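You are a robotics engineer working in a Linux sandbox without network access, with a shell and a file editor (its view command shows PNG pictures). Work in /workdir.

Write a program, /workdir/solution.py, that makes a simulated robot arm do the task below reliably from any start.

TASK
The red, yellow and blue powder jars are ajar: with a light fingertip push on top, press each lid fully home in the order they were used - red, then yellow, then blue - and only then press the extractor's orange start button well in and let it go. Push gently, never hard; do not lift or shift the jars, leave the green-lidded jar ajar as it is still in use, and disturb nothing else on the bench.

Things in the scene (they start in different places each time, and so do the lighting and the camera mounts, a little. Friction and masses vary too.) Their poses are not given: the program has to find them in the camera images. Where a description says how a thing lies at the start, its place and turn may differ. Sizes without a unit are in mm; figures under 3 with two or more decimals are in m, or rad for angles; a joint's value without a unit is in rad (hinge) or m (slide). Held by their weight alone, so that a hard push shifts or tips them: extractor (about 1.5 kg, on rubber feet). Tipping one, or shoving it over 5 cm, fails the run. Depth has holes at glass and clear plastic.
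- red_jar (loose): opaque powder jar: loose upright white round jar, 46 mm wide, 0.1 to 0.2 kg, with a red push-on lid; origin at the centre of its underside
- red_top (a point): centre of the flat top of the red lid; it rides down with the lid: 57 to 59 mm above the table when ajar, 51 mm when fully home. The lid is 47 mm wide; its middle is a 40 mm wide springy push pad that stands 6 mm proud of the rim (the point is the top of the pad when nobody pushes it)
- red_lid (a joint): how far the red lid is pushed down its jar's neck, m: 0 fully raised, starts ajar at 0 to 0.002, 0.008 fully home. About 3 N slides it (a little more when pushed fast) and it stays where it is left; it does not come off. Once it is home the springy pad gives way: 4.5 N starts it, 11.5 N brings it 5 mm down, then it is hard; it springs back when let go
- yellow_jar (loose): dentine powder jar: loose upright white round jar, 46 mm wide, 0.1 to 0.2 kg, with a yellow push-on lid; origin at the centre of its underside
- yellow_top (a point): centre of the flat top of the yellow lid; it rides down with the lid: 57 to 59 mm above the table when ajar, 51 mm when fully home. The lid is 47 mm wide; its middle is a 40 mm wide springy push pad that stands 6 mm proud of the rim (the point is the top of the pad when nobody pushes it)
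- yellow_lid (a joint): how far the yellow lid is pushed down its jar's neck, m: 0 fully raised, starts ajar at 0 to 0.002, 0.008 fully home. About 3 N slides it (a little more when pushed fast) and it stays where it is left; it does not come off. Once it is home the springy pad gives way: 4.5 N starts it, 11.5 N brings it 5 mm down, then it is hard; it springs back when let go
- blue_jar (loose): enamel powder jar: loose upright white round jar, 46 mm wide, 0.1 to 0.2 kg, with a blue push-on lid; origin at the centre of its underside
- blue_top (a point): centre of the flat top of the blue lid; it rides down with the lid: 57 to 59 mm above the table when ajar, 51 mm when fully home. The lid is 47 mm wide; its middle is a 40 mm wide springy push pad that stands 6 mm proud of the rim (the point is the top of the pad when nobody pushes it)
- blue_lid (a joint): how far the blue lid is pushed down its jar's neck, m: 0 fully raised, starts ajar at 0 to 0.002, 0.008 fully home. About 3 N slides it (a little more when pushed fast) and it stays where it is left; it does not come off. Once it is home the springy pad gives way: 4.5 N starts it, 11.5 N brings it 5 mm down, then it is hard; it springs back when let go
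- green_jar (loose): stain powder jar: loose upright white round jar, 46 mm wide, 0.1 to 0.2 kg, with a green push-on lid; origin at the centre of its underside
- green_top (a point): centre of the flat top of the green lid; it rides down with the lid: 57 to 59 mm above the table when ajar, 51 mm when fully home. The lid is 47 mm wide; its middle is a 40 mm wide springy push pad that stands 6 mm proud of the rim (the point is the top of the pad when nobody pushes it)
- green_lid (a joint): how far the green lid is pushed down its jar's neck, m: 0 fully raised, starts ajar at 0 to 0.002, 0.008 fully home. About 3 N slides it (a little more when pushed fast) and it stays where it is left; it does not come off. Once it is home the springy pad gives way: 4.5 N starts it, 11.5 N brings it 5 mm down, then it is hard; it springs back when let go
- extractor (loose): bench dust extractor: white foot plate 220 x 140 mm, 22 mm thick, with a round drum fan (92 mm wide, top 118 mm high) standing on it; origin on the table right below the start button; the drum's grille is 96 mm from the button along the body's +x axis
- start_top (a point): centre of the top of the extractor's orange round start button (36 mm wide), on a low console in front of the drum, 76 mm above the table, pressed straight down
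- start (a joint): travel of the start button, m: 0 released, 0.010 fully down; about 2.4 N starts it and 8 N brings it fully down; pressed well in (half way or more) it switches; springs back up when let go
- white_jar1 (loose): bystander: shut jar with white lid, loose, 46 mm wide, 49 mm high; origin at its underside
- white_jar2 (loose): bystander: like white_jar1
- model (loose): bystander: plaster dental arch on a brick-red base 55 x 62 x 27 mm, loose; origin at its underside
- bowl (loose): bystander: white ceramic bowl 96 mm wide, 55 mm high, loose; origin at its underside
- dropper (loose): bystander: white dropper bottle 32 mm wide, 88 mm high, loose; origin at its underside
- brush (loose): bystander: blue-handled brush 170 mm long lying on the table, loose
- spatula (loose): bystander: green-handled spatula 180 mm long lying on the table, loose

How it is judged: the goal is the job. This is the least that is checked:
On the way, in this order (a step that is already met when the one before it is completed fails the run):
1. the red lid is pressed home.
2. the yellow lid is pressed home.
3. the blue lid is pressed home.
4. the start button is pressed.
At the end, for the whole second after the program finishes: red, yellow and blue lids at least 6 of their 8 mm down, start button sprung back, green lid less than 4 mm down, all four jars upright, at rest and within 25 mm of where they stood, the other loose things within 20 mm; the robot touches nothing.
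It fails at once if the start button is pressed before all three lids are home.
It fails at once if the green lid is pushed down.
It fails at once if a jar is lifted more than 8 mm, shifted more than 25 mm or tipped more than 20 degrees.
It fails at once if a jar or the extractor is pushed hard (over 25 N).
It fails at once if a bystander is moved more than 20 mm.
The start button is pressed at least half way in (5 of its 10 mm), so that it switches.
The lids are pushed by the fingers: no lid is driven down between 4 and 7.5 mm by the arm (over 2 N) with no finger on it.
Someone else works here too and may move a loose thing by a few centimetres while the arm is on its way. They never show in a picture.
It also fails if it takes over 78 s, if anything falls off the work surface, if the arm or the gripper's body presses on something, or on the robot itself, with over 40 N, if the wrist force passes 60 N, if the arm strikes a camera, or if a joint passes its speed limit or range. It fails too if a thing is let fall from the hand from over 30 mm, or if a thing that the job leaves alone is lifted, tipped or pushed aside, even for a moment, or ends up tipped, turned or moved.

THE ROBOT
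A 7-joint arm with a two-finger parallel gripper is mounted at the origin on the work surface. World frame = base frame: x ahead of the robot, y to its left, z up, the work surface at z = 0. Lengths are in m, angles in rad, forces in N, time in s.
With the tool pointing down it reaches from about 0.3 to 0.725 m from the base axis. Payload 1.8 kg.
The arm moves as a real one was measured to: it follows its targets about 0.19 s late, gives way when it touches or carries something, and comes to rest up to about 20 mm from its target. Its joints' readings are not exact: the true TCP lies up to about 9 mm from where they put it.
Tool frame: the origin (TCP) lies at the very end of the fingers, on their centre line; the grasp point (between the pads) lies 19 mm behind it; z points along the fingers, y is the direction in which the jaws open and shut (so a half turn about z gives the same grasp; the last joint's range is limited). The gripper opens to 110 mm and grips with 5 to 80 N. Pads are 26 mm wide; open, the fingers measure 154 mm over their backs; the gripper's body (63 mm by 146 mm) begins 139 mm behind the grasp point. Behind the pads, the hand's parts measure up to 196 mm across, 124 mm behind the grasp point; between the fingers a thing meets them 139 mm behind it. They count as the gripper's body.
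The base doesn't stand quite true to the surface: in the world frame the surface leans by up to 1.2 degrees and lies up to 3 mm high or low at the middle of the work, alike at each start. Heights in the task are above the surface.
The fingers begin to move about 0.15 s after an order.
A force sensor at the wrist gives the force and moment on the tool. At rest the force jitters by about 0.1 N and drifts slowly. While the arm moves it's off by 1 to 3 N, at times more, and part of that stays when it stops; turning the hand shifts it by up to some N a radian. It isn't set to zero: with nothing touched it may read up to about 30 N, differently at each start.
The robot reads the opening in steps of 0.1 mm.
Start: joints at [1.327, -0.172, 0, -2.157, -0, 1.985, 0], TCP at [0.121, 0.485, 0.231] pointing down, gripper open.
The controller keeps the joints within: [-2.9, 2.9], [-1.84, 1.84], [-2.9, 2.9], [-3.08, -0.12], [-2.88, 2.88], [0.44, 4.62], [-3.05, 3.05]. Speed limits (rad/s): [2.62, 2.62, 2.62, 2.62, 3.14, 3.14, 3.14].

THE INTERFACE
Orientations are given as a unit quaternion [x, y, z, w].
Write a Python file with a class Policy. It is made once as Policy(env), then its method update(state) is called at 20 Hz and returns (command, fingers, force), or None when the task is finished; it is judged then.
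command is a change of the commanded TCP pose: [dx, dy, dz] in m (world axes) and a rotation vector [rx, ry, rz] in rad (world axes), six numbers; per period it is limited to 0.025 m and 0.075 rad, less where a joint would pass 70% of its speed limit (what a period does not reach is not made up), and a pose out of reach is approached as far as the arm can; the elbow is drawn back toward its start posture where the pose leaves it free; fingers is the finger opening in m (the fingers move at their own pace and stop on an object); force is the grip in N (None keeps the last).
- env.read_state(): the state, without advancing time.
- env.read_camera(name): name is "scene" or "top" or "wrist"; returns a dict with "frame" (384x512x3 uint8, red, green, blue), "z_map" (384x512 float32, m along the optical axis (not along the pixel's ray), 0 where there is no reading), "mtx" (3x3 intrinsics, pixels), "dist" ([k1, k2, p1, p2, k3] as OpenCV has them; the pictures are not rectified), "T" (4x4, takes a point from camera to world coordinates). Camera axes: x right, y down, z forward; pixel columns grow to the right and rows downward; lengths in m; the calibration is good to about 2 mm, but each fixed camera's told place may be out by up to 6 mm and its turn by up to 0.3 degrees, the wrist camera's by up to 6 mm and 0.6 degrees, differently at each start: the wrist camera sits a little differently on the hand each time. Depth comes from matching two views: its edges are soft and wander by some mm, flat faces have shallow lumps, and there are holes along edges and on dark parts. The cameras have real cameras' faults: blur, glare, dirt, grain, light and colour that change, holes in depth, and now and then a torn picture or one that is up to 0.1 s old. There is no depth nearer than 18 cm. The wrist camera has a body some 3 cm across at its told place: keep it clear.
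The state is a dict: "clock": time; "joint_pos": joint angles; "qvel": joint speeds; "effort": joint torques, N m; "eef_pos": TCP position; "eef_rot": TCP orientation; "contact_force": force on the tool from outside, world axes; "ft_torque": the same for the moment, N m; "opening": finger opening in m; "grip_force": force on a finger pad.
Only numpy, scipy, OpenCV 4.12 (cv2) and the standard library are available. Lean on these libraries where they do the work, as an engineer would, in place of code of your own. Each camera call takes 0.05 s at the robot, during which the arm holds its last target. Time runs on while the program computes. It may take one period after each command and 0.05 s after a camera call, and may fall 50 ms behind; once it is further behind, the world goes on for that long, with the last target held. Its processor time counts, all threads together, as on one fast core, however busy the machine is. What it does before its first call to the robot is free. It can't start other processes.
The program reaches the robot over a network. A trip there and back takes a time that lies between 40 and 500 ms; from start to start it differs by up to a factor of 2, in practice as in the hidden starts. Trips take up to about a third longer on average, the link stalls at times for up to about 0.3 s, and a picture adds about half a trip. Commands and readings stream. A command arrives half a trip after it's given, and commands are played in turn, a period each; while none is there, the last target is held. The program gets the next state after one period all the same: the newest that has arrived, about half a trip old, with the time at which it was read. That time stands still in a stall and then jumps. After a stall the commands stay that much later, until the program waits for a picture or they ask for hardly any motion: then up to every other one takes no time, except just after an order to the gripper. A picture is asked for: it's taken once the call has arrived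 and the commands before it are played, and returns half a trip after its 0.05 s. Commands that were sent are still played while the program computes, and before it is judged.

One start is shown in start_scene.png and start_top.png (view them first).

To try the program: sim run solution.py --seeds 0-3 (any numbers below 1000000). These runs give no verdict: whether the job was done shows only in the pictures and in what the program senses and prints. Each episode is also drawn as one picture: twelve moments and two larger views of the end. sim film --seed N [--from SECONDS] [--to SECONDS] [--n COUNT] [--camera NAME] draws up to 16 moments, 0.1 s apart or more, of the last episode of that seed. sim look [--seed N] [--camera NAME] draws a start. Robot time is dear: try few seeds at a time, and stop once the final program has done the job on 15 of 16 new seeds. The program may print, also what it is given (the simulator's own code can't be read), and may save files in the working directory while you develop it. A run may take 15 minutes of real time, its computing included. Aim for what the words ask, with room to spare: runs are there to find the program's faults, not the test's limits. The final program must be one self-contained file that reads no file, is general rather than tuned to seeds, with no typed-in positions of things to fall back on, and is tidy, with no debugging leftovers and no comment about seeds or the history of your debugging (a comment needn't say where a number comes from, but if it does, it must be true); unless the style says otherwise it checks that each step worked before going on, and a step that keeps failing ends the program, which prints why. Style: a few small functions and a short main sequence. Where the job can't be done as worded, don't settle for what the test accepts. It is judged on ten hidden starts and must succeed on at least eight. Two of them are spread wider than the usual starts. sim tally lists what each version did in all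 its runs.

View /workdir/start_scene.png

View /workdir/start_top.png

```bash
cd /workdir; ls -la; sim --help; sim run --help; sim look --help; sim film --help; nproc; python3 -V
```

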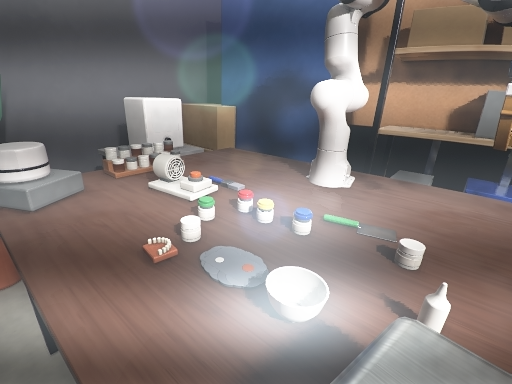

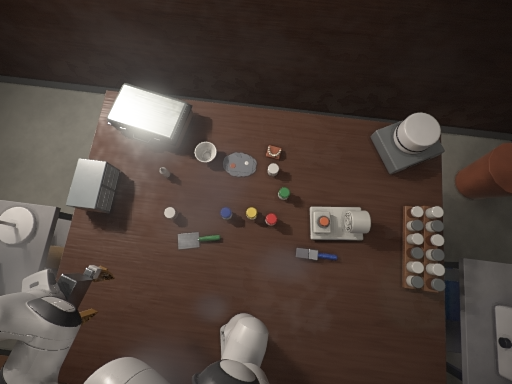

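```text
total 424
drwxr-xr-x  3 agent agent   4096 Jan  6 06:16 .
drwxr-xr-x 23 root  root    4096 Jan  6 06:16 ..
drwxr-xr-x  2 agent agent   4096 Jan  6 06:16 pics
-rw-r--r--  1 agent agent 214851 Jan  1  1970 start_scene.png
-rw-r--r--  1 agent agent 202843 Jan  1  1970 start_top.png
usage: sim [-h] {run,look,film,tally} ...

positional arguments:
  {run,look,film,tally}

options:
  -h, --help            show this help message and exit
usage: sim run [-h] [--seeds SEEDS] [--film] program

positional arguments:
  program

options:
  -h, --help     show this help message and exit
  --seeds SEEDS
  --film
usage: sim look [-h] [--seed SEED] [--camera CAMERA]

options:
  -h, --help       show this help message and exit
  --seed SEED
  --camera CAMERA
usage: sim film [-h] [--seed SEED] [--from START] [--to STOP] [--n N]
                [--camera CAMERA]

options:
  -h, --help       show this help message and exit
  --seed SEED
  --from START
  --to STOP
  --n N
  --camera CAMERA
4
Python 3.13.15
```

```bash
cd /workdir; for s in 1 2 3; do sim look --seed $s; done; sim look --seed 1 --camera wrist; ls pics; sim tally; python3 -c "import cv2,scipy,matplotlib;print(1)"
```

```text
picture: /workdir/pics/look_1.png
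picture: /workdir/pics/look_2.png
picture: /workdir/pics/look_3.png
picture: /workdir/pics/look_4.png
look_1.png
look_2.png
look_3.png
look_4.png
no runs yet
Traceback (most recent call last):
  File "<string>", line 1, in <module>
    import cv2,scipy,matplotlib;print(1)
    ^^^^^^^^^^^^^^^^^^^^^^^^^^^
ModuleNotFoundError: No module named 'matplotlib'
```

View /workdir/pics/look_1.png

View /workdir/pics/look_2.png

View /workdir/pics/look_3.png

View /workdir/pics/look_4.png

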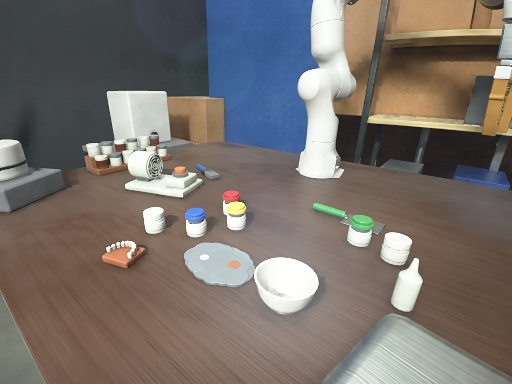

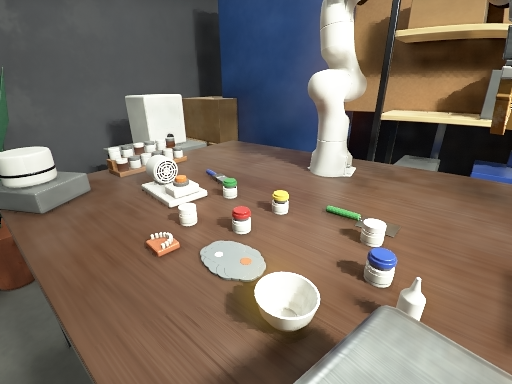

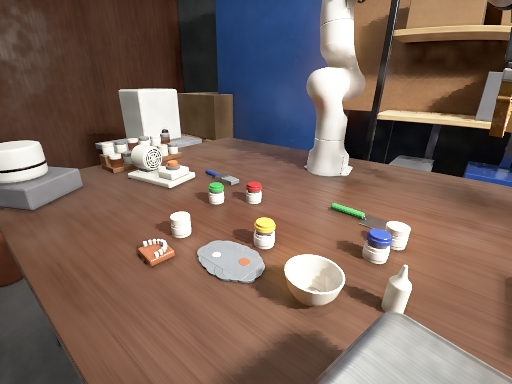

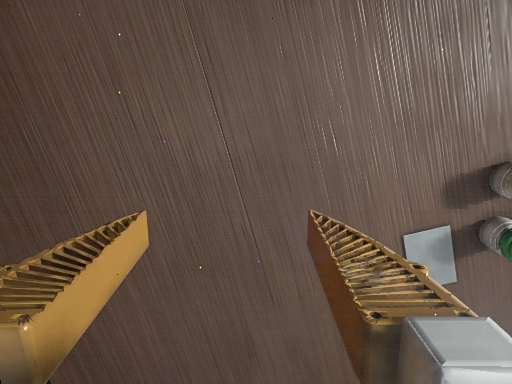

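```bash
cd /workdir; mkdir -p data; cat > probe0.py <<'E'
import numpy as np, pickle, os, time
class Policy:
    def __init__(s, env):
        s.env=env; s.k=0
    def update(s, st):
        s.k+=1
        if s.k==1:
            d={'st':st}
            for c in ('top','scene','wrist'):
                d[c]=s.env.read_camera(c); print(c, s.env.read_state()['clock'])
            n=len(os.listdir('/workdir/data'))
            pickle.dump(d,open(f'/workdir/data/s{n}.pkl','wb'))
            print(st)
            for c in ('top','scene','wrist'): print(c,d[c]['mtx'],d[c]['dist'],d[c]['T'],d[c].keys())
        return None
E
time sim run probe0.py --seeds 0-2; ls data
```

```text
seed 0: ran (1.79 s)
  peaks (forces smoothed over 0.04 s; joint_speed as a share of its limit): {'wrist_N': 0.04, 'joint_speed': 0.0}
  printed:
    top 0.125
    scene 0.2667
    wrist 0.4583
    {'clock': 0.0, 'joint_pos': array([ 1.32699802e+00, -1.70497699e-01,  3.63484167e-06, -2.15815703e+00,
           -1.69682001e-07,  1.98526464e+00,  3.31975920e-06]), 'qvel': array([-6.73698580e-04, -3.42521015e-04, -5.34423402e-04,  4.55768620e-04,
            7.02355134e-04,  8.76109489e-04,  2.68345247e-05]), 'effort': array([ -0.45675595, -26.96135387,  -0.58925339,  25.45638779,
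             0.71023005,   2.73379409,   0.13275666]), 'eef_pos': array([0.120542  , 0.48460525, 0.22986208]), 'eef_rot': array([ 7.87841431e-01,  6.15876973e-01, -9.43076849e-04,  7.37723620e-04]), 'contact_force': array([  5.79850225,  11.22575538, -18.80830885]), 'ft_torque': array([ 0.29824228, -0.36128574, -0.12478615]), 'grip_force': 0.0, 'opening': 0.11046600000000001}
    top [[280.05866667   0.         254.54      ]
     [  0.         280.05866667 192.07066667]
     [  0.           0.           1.        ]] [0. 0. 0. 0. 0.] [[-0.02640218 -0.9829625   0.18190008  0.33357679]
     [-0.99962954  0.02475752 -0.01130667  0.01043413]
     [ 0.00661064 -0.18213122 -0.98325201  1.19510301]
     [ 0.          0.          0.          1.        ]] dict_keys(['frame', 'z_map', 'mtx', 'dist', 'T'])
    scene [[260.016   0.    237.668]
     [  0.    258.56  196.78 ]
     [  0.      0.      1.   ]] [ 0.021 -0.033  0.     0.     0.   ] [[-0.67297083  0.28957963 -0.68062758  0.99220928]
     [ 0.73953956  0.28063713 -0.61182027  0.42854544]
     [ 0.01383868 -0.91508821 -0.4030162   0.3379244 ]
     [ 0.          0.          0.          1.        ]] dict_keys(['frame', 'z_map', 'mtx', 'dist', 'T'])
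    wrist [[338.34666667   0.         255.18      ]
     [  0.         338.34666667 186.59333333]
     [  0.           0.           1.        ]] [0.0232 0.     0.     0.     0.    ] [[ 9.70295347e-01 -2.34194798e-01 -6.06608273e-02  1.55833958e-01]
     [-2.41922537e-01 -9.39970298e-01 -2.40685114e-01  5.61767526e-01]
     [-6.52174188e-04  2.48210868e-01 -9.68705807e-01  4.50332436e-01]
     [ 0.00000000e+00  0.00000000e+00  0.00000000e+00  1.00000000e+00]] dict_keys(['frame', 'z_map', 'mtx', 'dist', 'T'])
seed 1: ran (1.81 s)
  peaks (forces smoothed over 0.04 s; joint_speed as a share of its limit): {'wrist_N': 0.04, 'joint_speed': 0.0}
  printed:
    top 0.1333
    scene 0.3083
    wrist 0.475
    {'clock': 0.0, 'joint_pos': array([ 1.32700024e+00, -1.70495665e-01,  5.40479885e-07, -2.15815924e+00,
            4.57111462e-07,  1.98527051e+00, -1.06592912e-06]), 'qvel': array([-5.76608239e-04, -9.59463116e-05,  7.32308667e-04,  1.03015032e-03,
            7.85698137e-04,  3.72134820e-04,  2.17052200e-04]), 'effort': array([ -0.44833855, -26.89872045,  -0.55914321,  25.53094588,
             0.76602311,   2.75784972,   0.13177599]), 'eef_pos': array([0.1205424 , 0.48460606, 0.22986054]), 'eef_rot': array([ 7.87840415e-01,  6.15878275e-01, -9.42776169e-04,  7.36787480e-04]), 'contact_force': array([  1.69408854, -10.64406401,  -4.84841793]), 'ft_torque': array([-0.12432063,  0.02859929, -0.11568306]), 'grip_force': 0.0, 'opening': 0.11046600000000001}
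    top [[280.05866667   0.         254.54      ]
     [  0.         280.05866667 192.07066667]
     [  0.           0.           1.        ]] [0. 0. 0. 0. 0.] [[-4.11364332e-02 -9.80946337e-01  1.89873846e-01  3.16426280e-01]
     [-9.99153479e-01  4.04525305e-02 -7.47785305e-03  2.11839474e-02]
     [-3.45504971e-04 -1.90020726e-01 -9.81780018e-01  1.21636422e+00]
     [ 0.00000000e+00  0.00000000e+00  0.00000000e+00  1.00000000e+00]] dict_keys(['frame', 'z_map', 'mtx', 'dist', 'T'])
    scene [[260.016   0.    237.668]
     [  0.    258.56  196.78 ]
     [  0.      0.      1.   ]] [ 0.021 -0.033  0.     0.     0.   ] [[-0.64094976  0.27808755 -0.71543743  0.99435915]
     [ 0.76749086  0.24661015 -0.59172731  0.40681077]
     [ 0.01188213 -0.92835917 -0.37149437  0.29968904]
     [ 0.          0.          0.          1.        ]] dict_keys(['frame', 'z_map', 'mtx', 'dist', 'T'])
    wrist [[338.34666667   0.         255.18      ]
     [  0.         338.34666667 186.59333333]
     [  0.           0.           1.        ]] [0.0232 0.     0.     0.     0.    ] [[ 9.70295349e-01 -2.34194818e-01 -6.06607266e-02  1.55830283e-01]
     [-2.41922532e-01 -9.39970369e-01 -2.40684843e-01  5.61768876e-01]
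     [-6.52142629e-04  2.48210580e-01 -9.68705880e-01  4.50331599e-01]
     [ 0.00000000e+00  0.00000000e+00  0.00000000e+00  1.00000000e+00]] dict_keys(['frame', 'z_map', 'mtx', 'dist', 'T'])
seed 2: ran (1.89 s)
  peaks (forces smoothed over 0.04 s; joint_speed as a share of its limit): {'wrist_N': 0.04, 'joint_speed': 0.0}
  printed:
    top 0.2167
    scene 0.3917
    wrist 0.5583
    {'clock': 0.0, 'joint_pos': array([ 1.32700323e+00, -1.70495589e-01,  1.96754442e-06, -2.15815723e+00,
           -1.95692717e-06,  1.98527229e+00,  4.12791253e-07]), 'qvel': array([ 4.04137031e-04,  1.68961233e-04,  4.13339853e-04, -2.82709248e-05,
            7.03735798e-04,  3.33574727e-05,  1.18151437e-05]), 'effort': array([ -0.45788588, -26.95621083,  -0.65275382,  25.45570461,
             0.72738914,   2.73804494,   0.0650087 ]), 'eef_pos': array([0.12054131, 0.48460785, 0.2298616 ]), 'eef_rot': array([ 7.87839219e-01,  6.15879808e-01, -9.40559560e-04,  7.36614410e-04]), 'contact_force': array([ -0.43281455,  -4.10355315, -16.12540652]), 'ft_torque': array([ 0.11965561,  0.23132858, -0.06283387]), 'grip_force': 0.0, 'opening': 0.11046600000000001}
    top [[280.05866667   0.         254.54      ]
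     [  0.         280.05866667 192.07066667]
     [  0.           0.           1.        ]] [0. 0. 0. 0. 0.] [[-0.1102799  -0.97646205  0.18536507  0.32794206]
     [-0.99382337  0.10601201 -0.03281113  0.03818233]
     [ 0.01238791 -0.18783855 -0.9821218   1.22133865]
     [ 0.          0.          0.          1.        ]] dict_keys(['frame', 'z_map', 'mtx', 'dist', 'T'])
    scene [[260.016   0.    237.668]
     [  0.    258.56  196.78 ]
     [  0.      0.      1.   ]] [ 0.021 -0.033  0.     0.     0.   ] [[-0.67620715  0.29371398 -0.67563006  1.01127538]
     [ 0.73648624  0.24683074 -0.62981156  0.43458158]
     [-0.01821819 -0.92347533 -0.38322502  0.32332021]
     [ 0.          0.          0.          1.        ]] dict_keys(['frame', 'z_map', 'mtx', 'dist', 'T'])
    wrist [[338.34666667   0.         255.18      ]
     [  0.         338.34666667 186.59333333]
     [  0.           0.           1.        ]] [0.0232 0.     0.     0.     0.    ] [[ 9.70295377e-01 -2.34194704e-01 -6.06607131e-02  1.55817213e-01]
     [-2.41922418e-01 -9.39970323e-01 -2.40685138e-01  5.61772382e-01]
     [-6.52085452e-04  2.48210863e-01 -9.68705808e-01  4.50326023e-01]
     [ 0.00000000e+00  0.00000000e+00  0.00000000e+00  1.00000000e+00]] dict_keys(['frame', 'z_map', 'mtx', 'dist', 'T'])
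3 run
s0.pkl
s1.pkl
s2.pkl

real	0m5.716s
user	0m0.026s
sys	0m0.008s
```

```bash
cd /workdir; cat > v.py <<'E'
import pickle,numpy as np,cv2
from scipy.spatial.transform import Rotation as R
def cloud(c):
    h,w=c['z_map'].shape
    u,v=np.meshgrid(np.arange(w),np.arange(h))
    n=cv2.undistortPoints(np.stack([u,v],-1).reshape(-1,1,2).astype(np.float32),c['mtx'],np.array(c['dist'])).reshape(h,w,2)
    p=np.dstack([n,np.ones((h,w))])*c['z_map'][...,None]
    return p@c['T'][:3,:3].T+c['T'][:3,3]
def hm(c,lo=-.02,hi=.12):
    P=cloud(c); im=cv2.applyColorMap(np.clip((P[...,2]-lo)/(hi-lo)*255,0,255).astype(np.uint8),cv2.COLORMAP_JET); im[c['z_map']==0]=0; return im
if __name__=='__main__':
  rows=[]
  for i in range(3):
    d=pickle.load(open(f'data/s{i}.pkl','rb'))
    c=d['top']
    a=c['frame'][110:290,130:400,::-1]; b=hm(c)[110:290,130:400]
    rows.append(cv2.resize(np.hstack([a,b]),None,fx=3,fy=3,interpolation=cv2.INTER_NEAREST))
    st=d['st']; Rt=R.from_quat(st['eef_rot']).as_matrix(); T=d['wrist']['T']
    print(Rt.round(3), Rt.T@(T[:3,3]-st['eef_pos']), (Rt.T@T[:3,:3]).round(3))
  cv2.imwrite('a.png',np.vstack(rows))
  cv2.imwrite('b.png',np.vstack([np.hstack([d['wrist']['frame'][...,::-1],hm(d['wrist'],-.02,.35)]),np.hstack([d['scene']['frame'][...,::-1],hm(d['scene'])])]))
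E
python3 v.py
```

View /workdir/a.png

View /workdir/b.png

```text
[[ 0.241  0.97  -0.001]
 [ 0.97  -0.241 -0.002]
 [-0.002 -0.    -1.   ]] [ 0.08287122  0.01561823 -0.22067002] [[-0.001 -0.969 -0.246]
 [ 1.    -0.    -0.001]
 [ 0.001 -0.246  0.969]]
[[ 0.241  0.97  -0.001]
 [ 0.97  -0.241 -0.002]
 [-0.002  0.    -1.   ]] [ 0.08287077  0.01560705 -0.22066303] [[-0.001 -0.969 -0.246]
 [ 1.    -0.    -0.001]
 [ 0.001 -0.246  0.969]]
[[ 0.241  0.97  -0.001]
 [ 0.97  -0.241 -0.002]
 [-0.002  0.    -1.   ]] [ 0.08287138  0.01562227 -0.22066943] [[-0.001 -0.969 -0.246]
 [ 1.    -0.    -0.001]
 [ 0.001 -0.246  0.969]]
```

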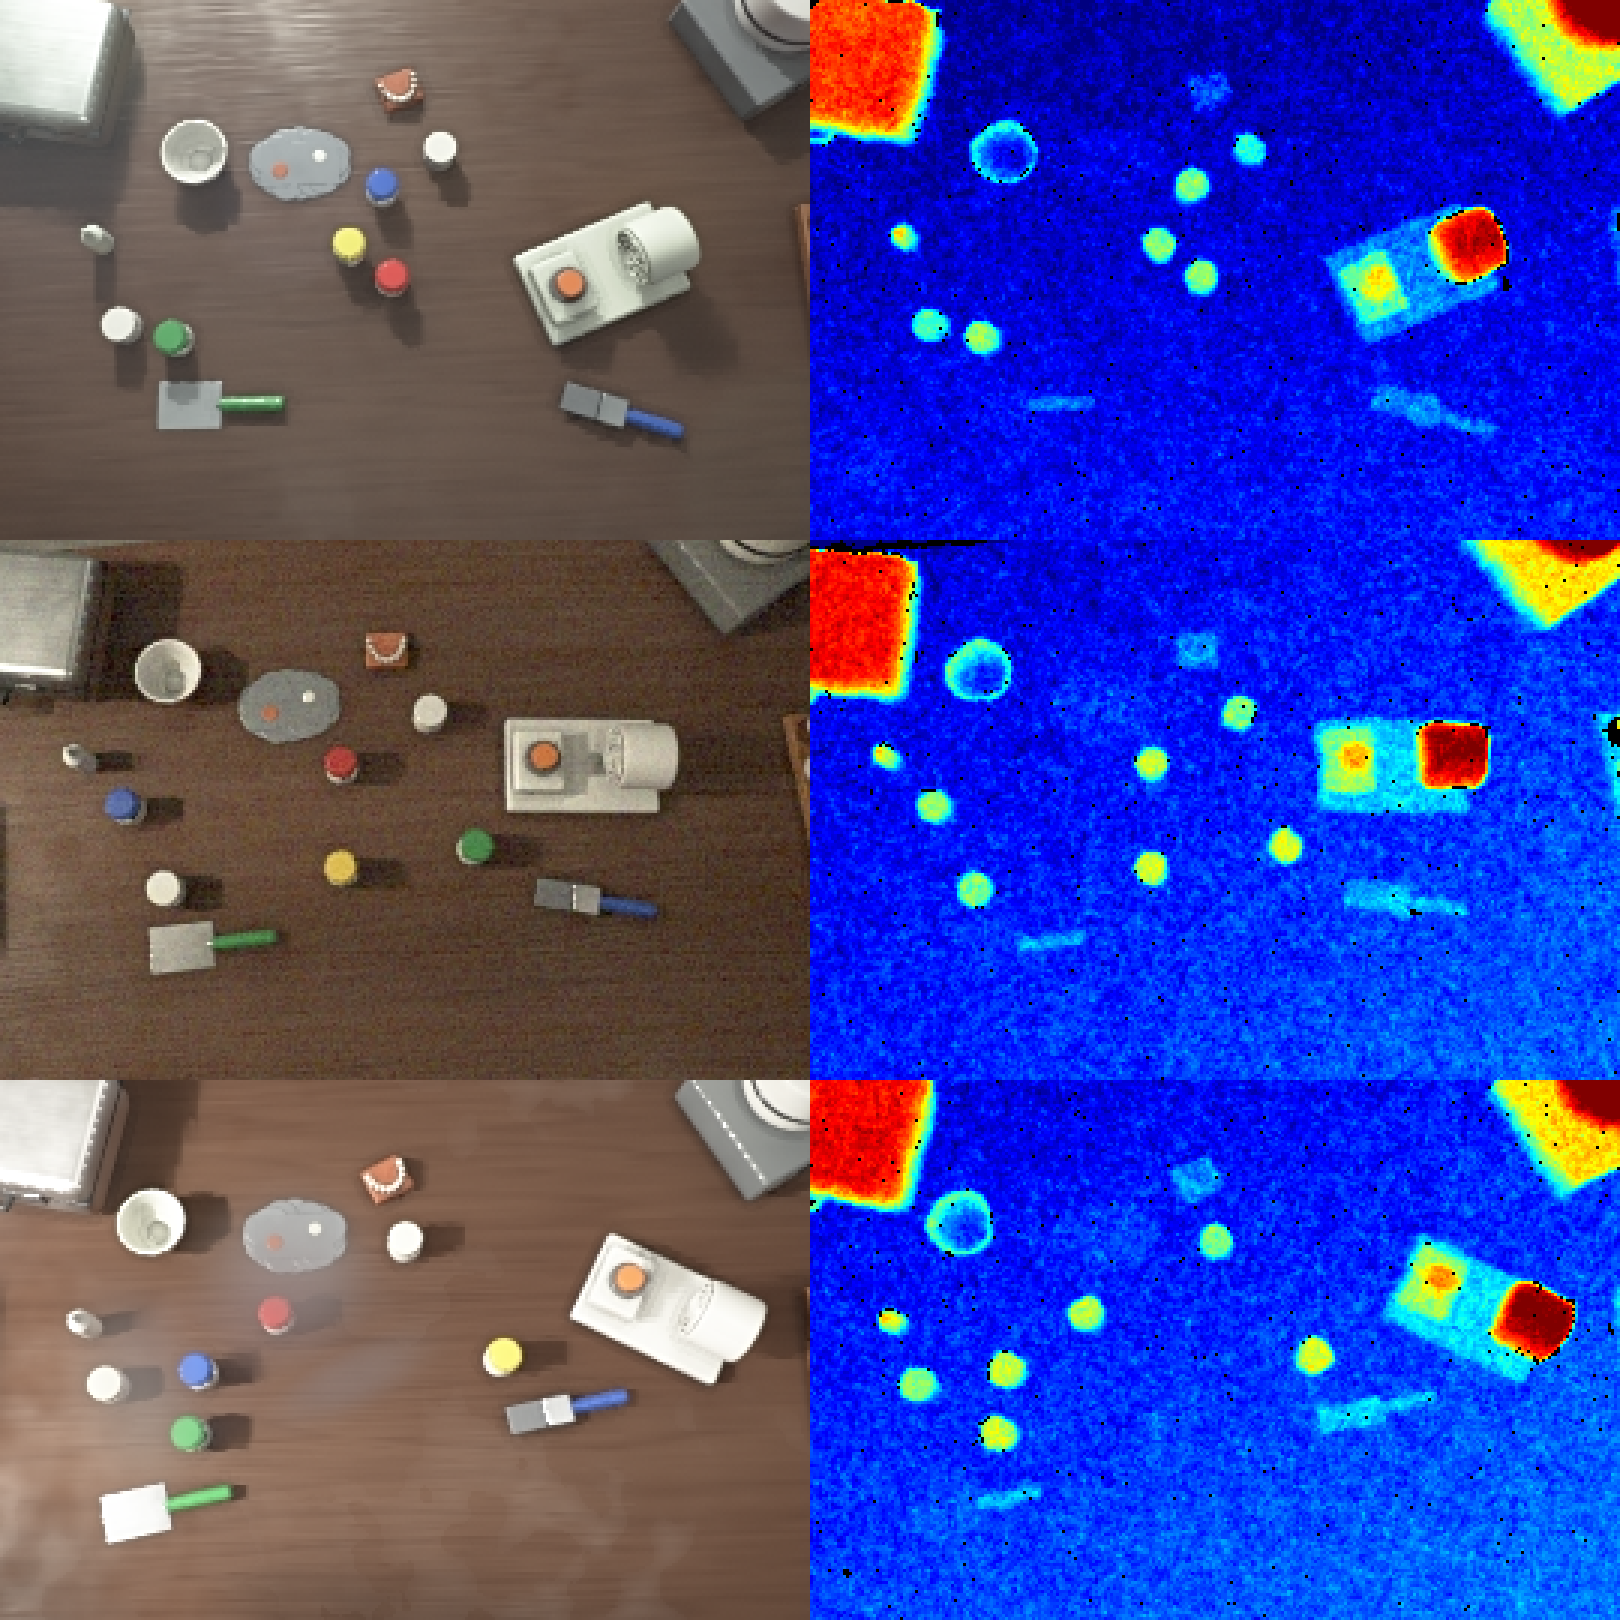

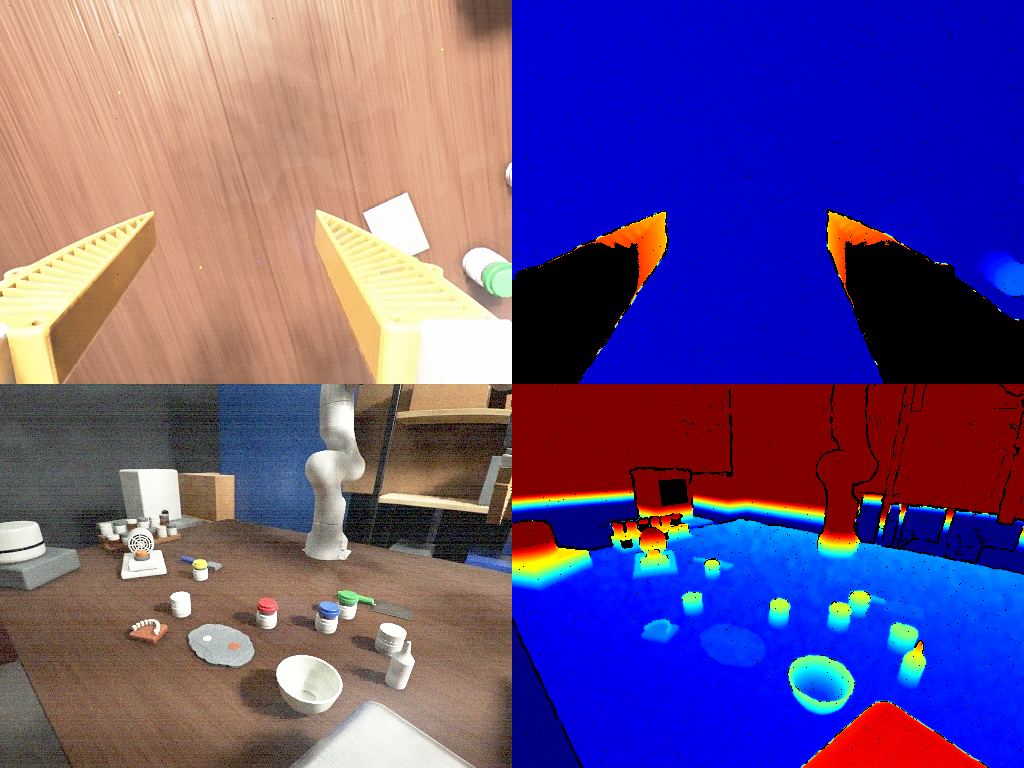

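```bash
cd /workdir; cat > probe1.py <<'E'
import numpy as np, pickle, os, cv2
from scipy.spatial.transform import Rotation as R
def cloud(c):
    h,w=c['z_map'].shape
    u,v=np.meshgrid(np.arange(w),np.arange(h))
    n=np.stack([(u-c['mtx'][0,2])/c['mtx'][0,0],(v-c['mtx'][1,2])/c['mtx'][1,1]],-1)
    p=np.dstack([n,np.ones((h,w))])*c['z_map'][...,None]
    return p@c['T'][:3,:3].T+c['T'][:3,3]
class Policy:
    def __init__(s, env):
        s.env=env; s.g=s.main(); s.log=[]; s.pics=[]; s.cmd=None
    def update(s, st):
        s.st=st
        if s.cmd is None: s.cmd=st['eef_pos'].copy(); s.rot=R.from_quat(st['eef_rot'])
        a=next(s.g,None)
        if a is None:
            pickle.dump((s.log,s.pics),open(f'/workdir/data/p1_{abs(s.log[0][0]["contact_force"][0]):.2f}.pkl','wb')); return None
        s.cmd=s.cmd+a[:3]; s.log.append((st,s.cmd.copy()))
        return a,0.0,15.
    def pic(s,n):
        c=s.env.read_camera(n); s.pics.append((n,c,s.env.read_state())); return c
    def move(s,d,T,rv=np.zeros(3)):
        n=int(T*20); t=np.linspace(0,1,n+1); p=10*t**3-15*t**4+6*t**5
        for k in np.diff(p): yield np.r_[d,rv]*k
    def wait(s,T):
        for _ in range(int(T*20)): yield np.zeros(6)
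    def find(s,c,h0,h1):
        P=cloud(c); hsv=cv2.cvtColor(c['frame'],cv2.COLOR_RGB2HSV).astype(int)
        H=(hsv[...,0]+90)%180-90
        m=(H>=h0)&(H<=h1)&(hsv[...,1]>110)&(P[...,2]>.045)&(P[...,2]<.1)&(np.hypot(P[...,0],P[...,1])<.72)&(P[...,0]>.25)&(abs(P[...,1])<.5)
        n,l,stt,_=cv2.connectedComponentsWithStats(m.astype(np.uint8)); i=1+np.argmax(stt[1:,4])
        return np.median(P[l==i],0)
    def main(s):
        c=s.pic('top'); s.pic('wrist')
        T=[s.find(c,-8,4),s.find(c,6,16)]; print(T)
        down=R.from_quat([1,0,0,0])
        for j,t in enumerate(T):
            rv=(down*s.rot.inv()).as_rotvec(); s.rot=down
            yield from s.move(t+[0,0,.11]-s.cmd,3 if j==0 else 2,rv)
            yield from s.wait(1); s.pic('wrist'); print('err',s.st['eef_pos']-t-[0,0,.11])
            for g in (.06,.03):
                yield from s.move(t+[0,0,g]-s.st['eef_pos'],1)
                yield from s.wait(.8); s.pic('wrist'); print('err',s.st['eef_pos']-t-[0,0,g])
            if j==0:
                f0=s.st['contact_force'][2]
                for k in range(140):
                    if s.st['contact_force'][2]-f0>10: break
                    yield np.array([0,0,-.0005,0,0,0])
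                yield from s.wait(1); s.pic('wrist')
                yield from s.move(np.array([0,0,.06]),1); yield from s.wait(.7); s.pic('wrist')
                yield from s.move(np.array([0,0,.08]),1)
E
sim run probe1.py --seeds 0-1; ls data pics
```

```text
seed 0: ran (27.63 s, 0.07 s of it while the program computed)
  peaks (forces smoothed over 0.04 s; joint_speed as a share of its limit): {'wrist_N': 12.03, 'joint_speed': 0.28}
  printed:
    [array([0.56037407, 0.14012096, 0.05807742]), array([ 0.59817444, -0.3520353 ,  0.08125621])]
    err [-0.00402631 -0.00220786 -0.00265657]
    err [0.00020068 0.00035274 0.00109302]
    err [-0.00034956  0.00166359  0.00130176]
    err [ 0.00181773  0.00362102 -0.00337835]
    err [-0.00368141  0.001845    0.00167429]
    err [-0.00062652  0.00015706  0.00096765]
seed 1: ran (26.33 s)
  peaks (forces smoothed over 0.04 s; joint_speed as a share of its limit): {'wrist_N': 12.55, 'joint_speed': 0.24}
  printed:
    [array([ 0.50198194, -0.00923123,  0.0518156 ]), array([ 0.47409163, -0.25628919,  0.0673701 ])]
    err [-0.00765979 -0.00159268 -0.00097513]
    err [ 3.22176707e-03 -7.99949803e-04  8.98293453e-05]
    err [0.00038853 0.00028498 0.00132205]
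    err [-0.00079222 -0.0006817  -0.00300861]
    err [-0.00392741  0.00122768  0.00229643]
    err [-0.00018121  0.00021867  0.00056569]
seed 0 drawn, picture: /workdir/pics/film_5_0.png
seed 1 drawn, picture: /workdir/pics/film_5_1.png
2 run
data:
p1_1.69.pkl
p1_5.80.pkl
s0.pkl
s1.pkl
s2.pkl

pics:
film_5_0.png
film_5_1.png
look_1.png
look_2.png
look_3.png
look_4.png
```

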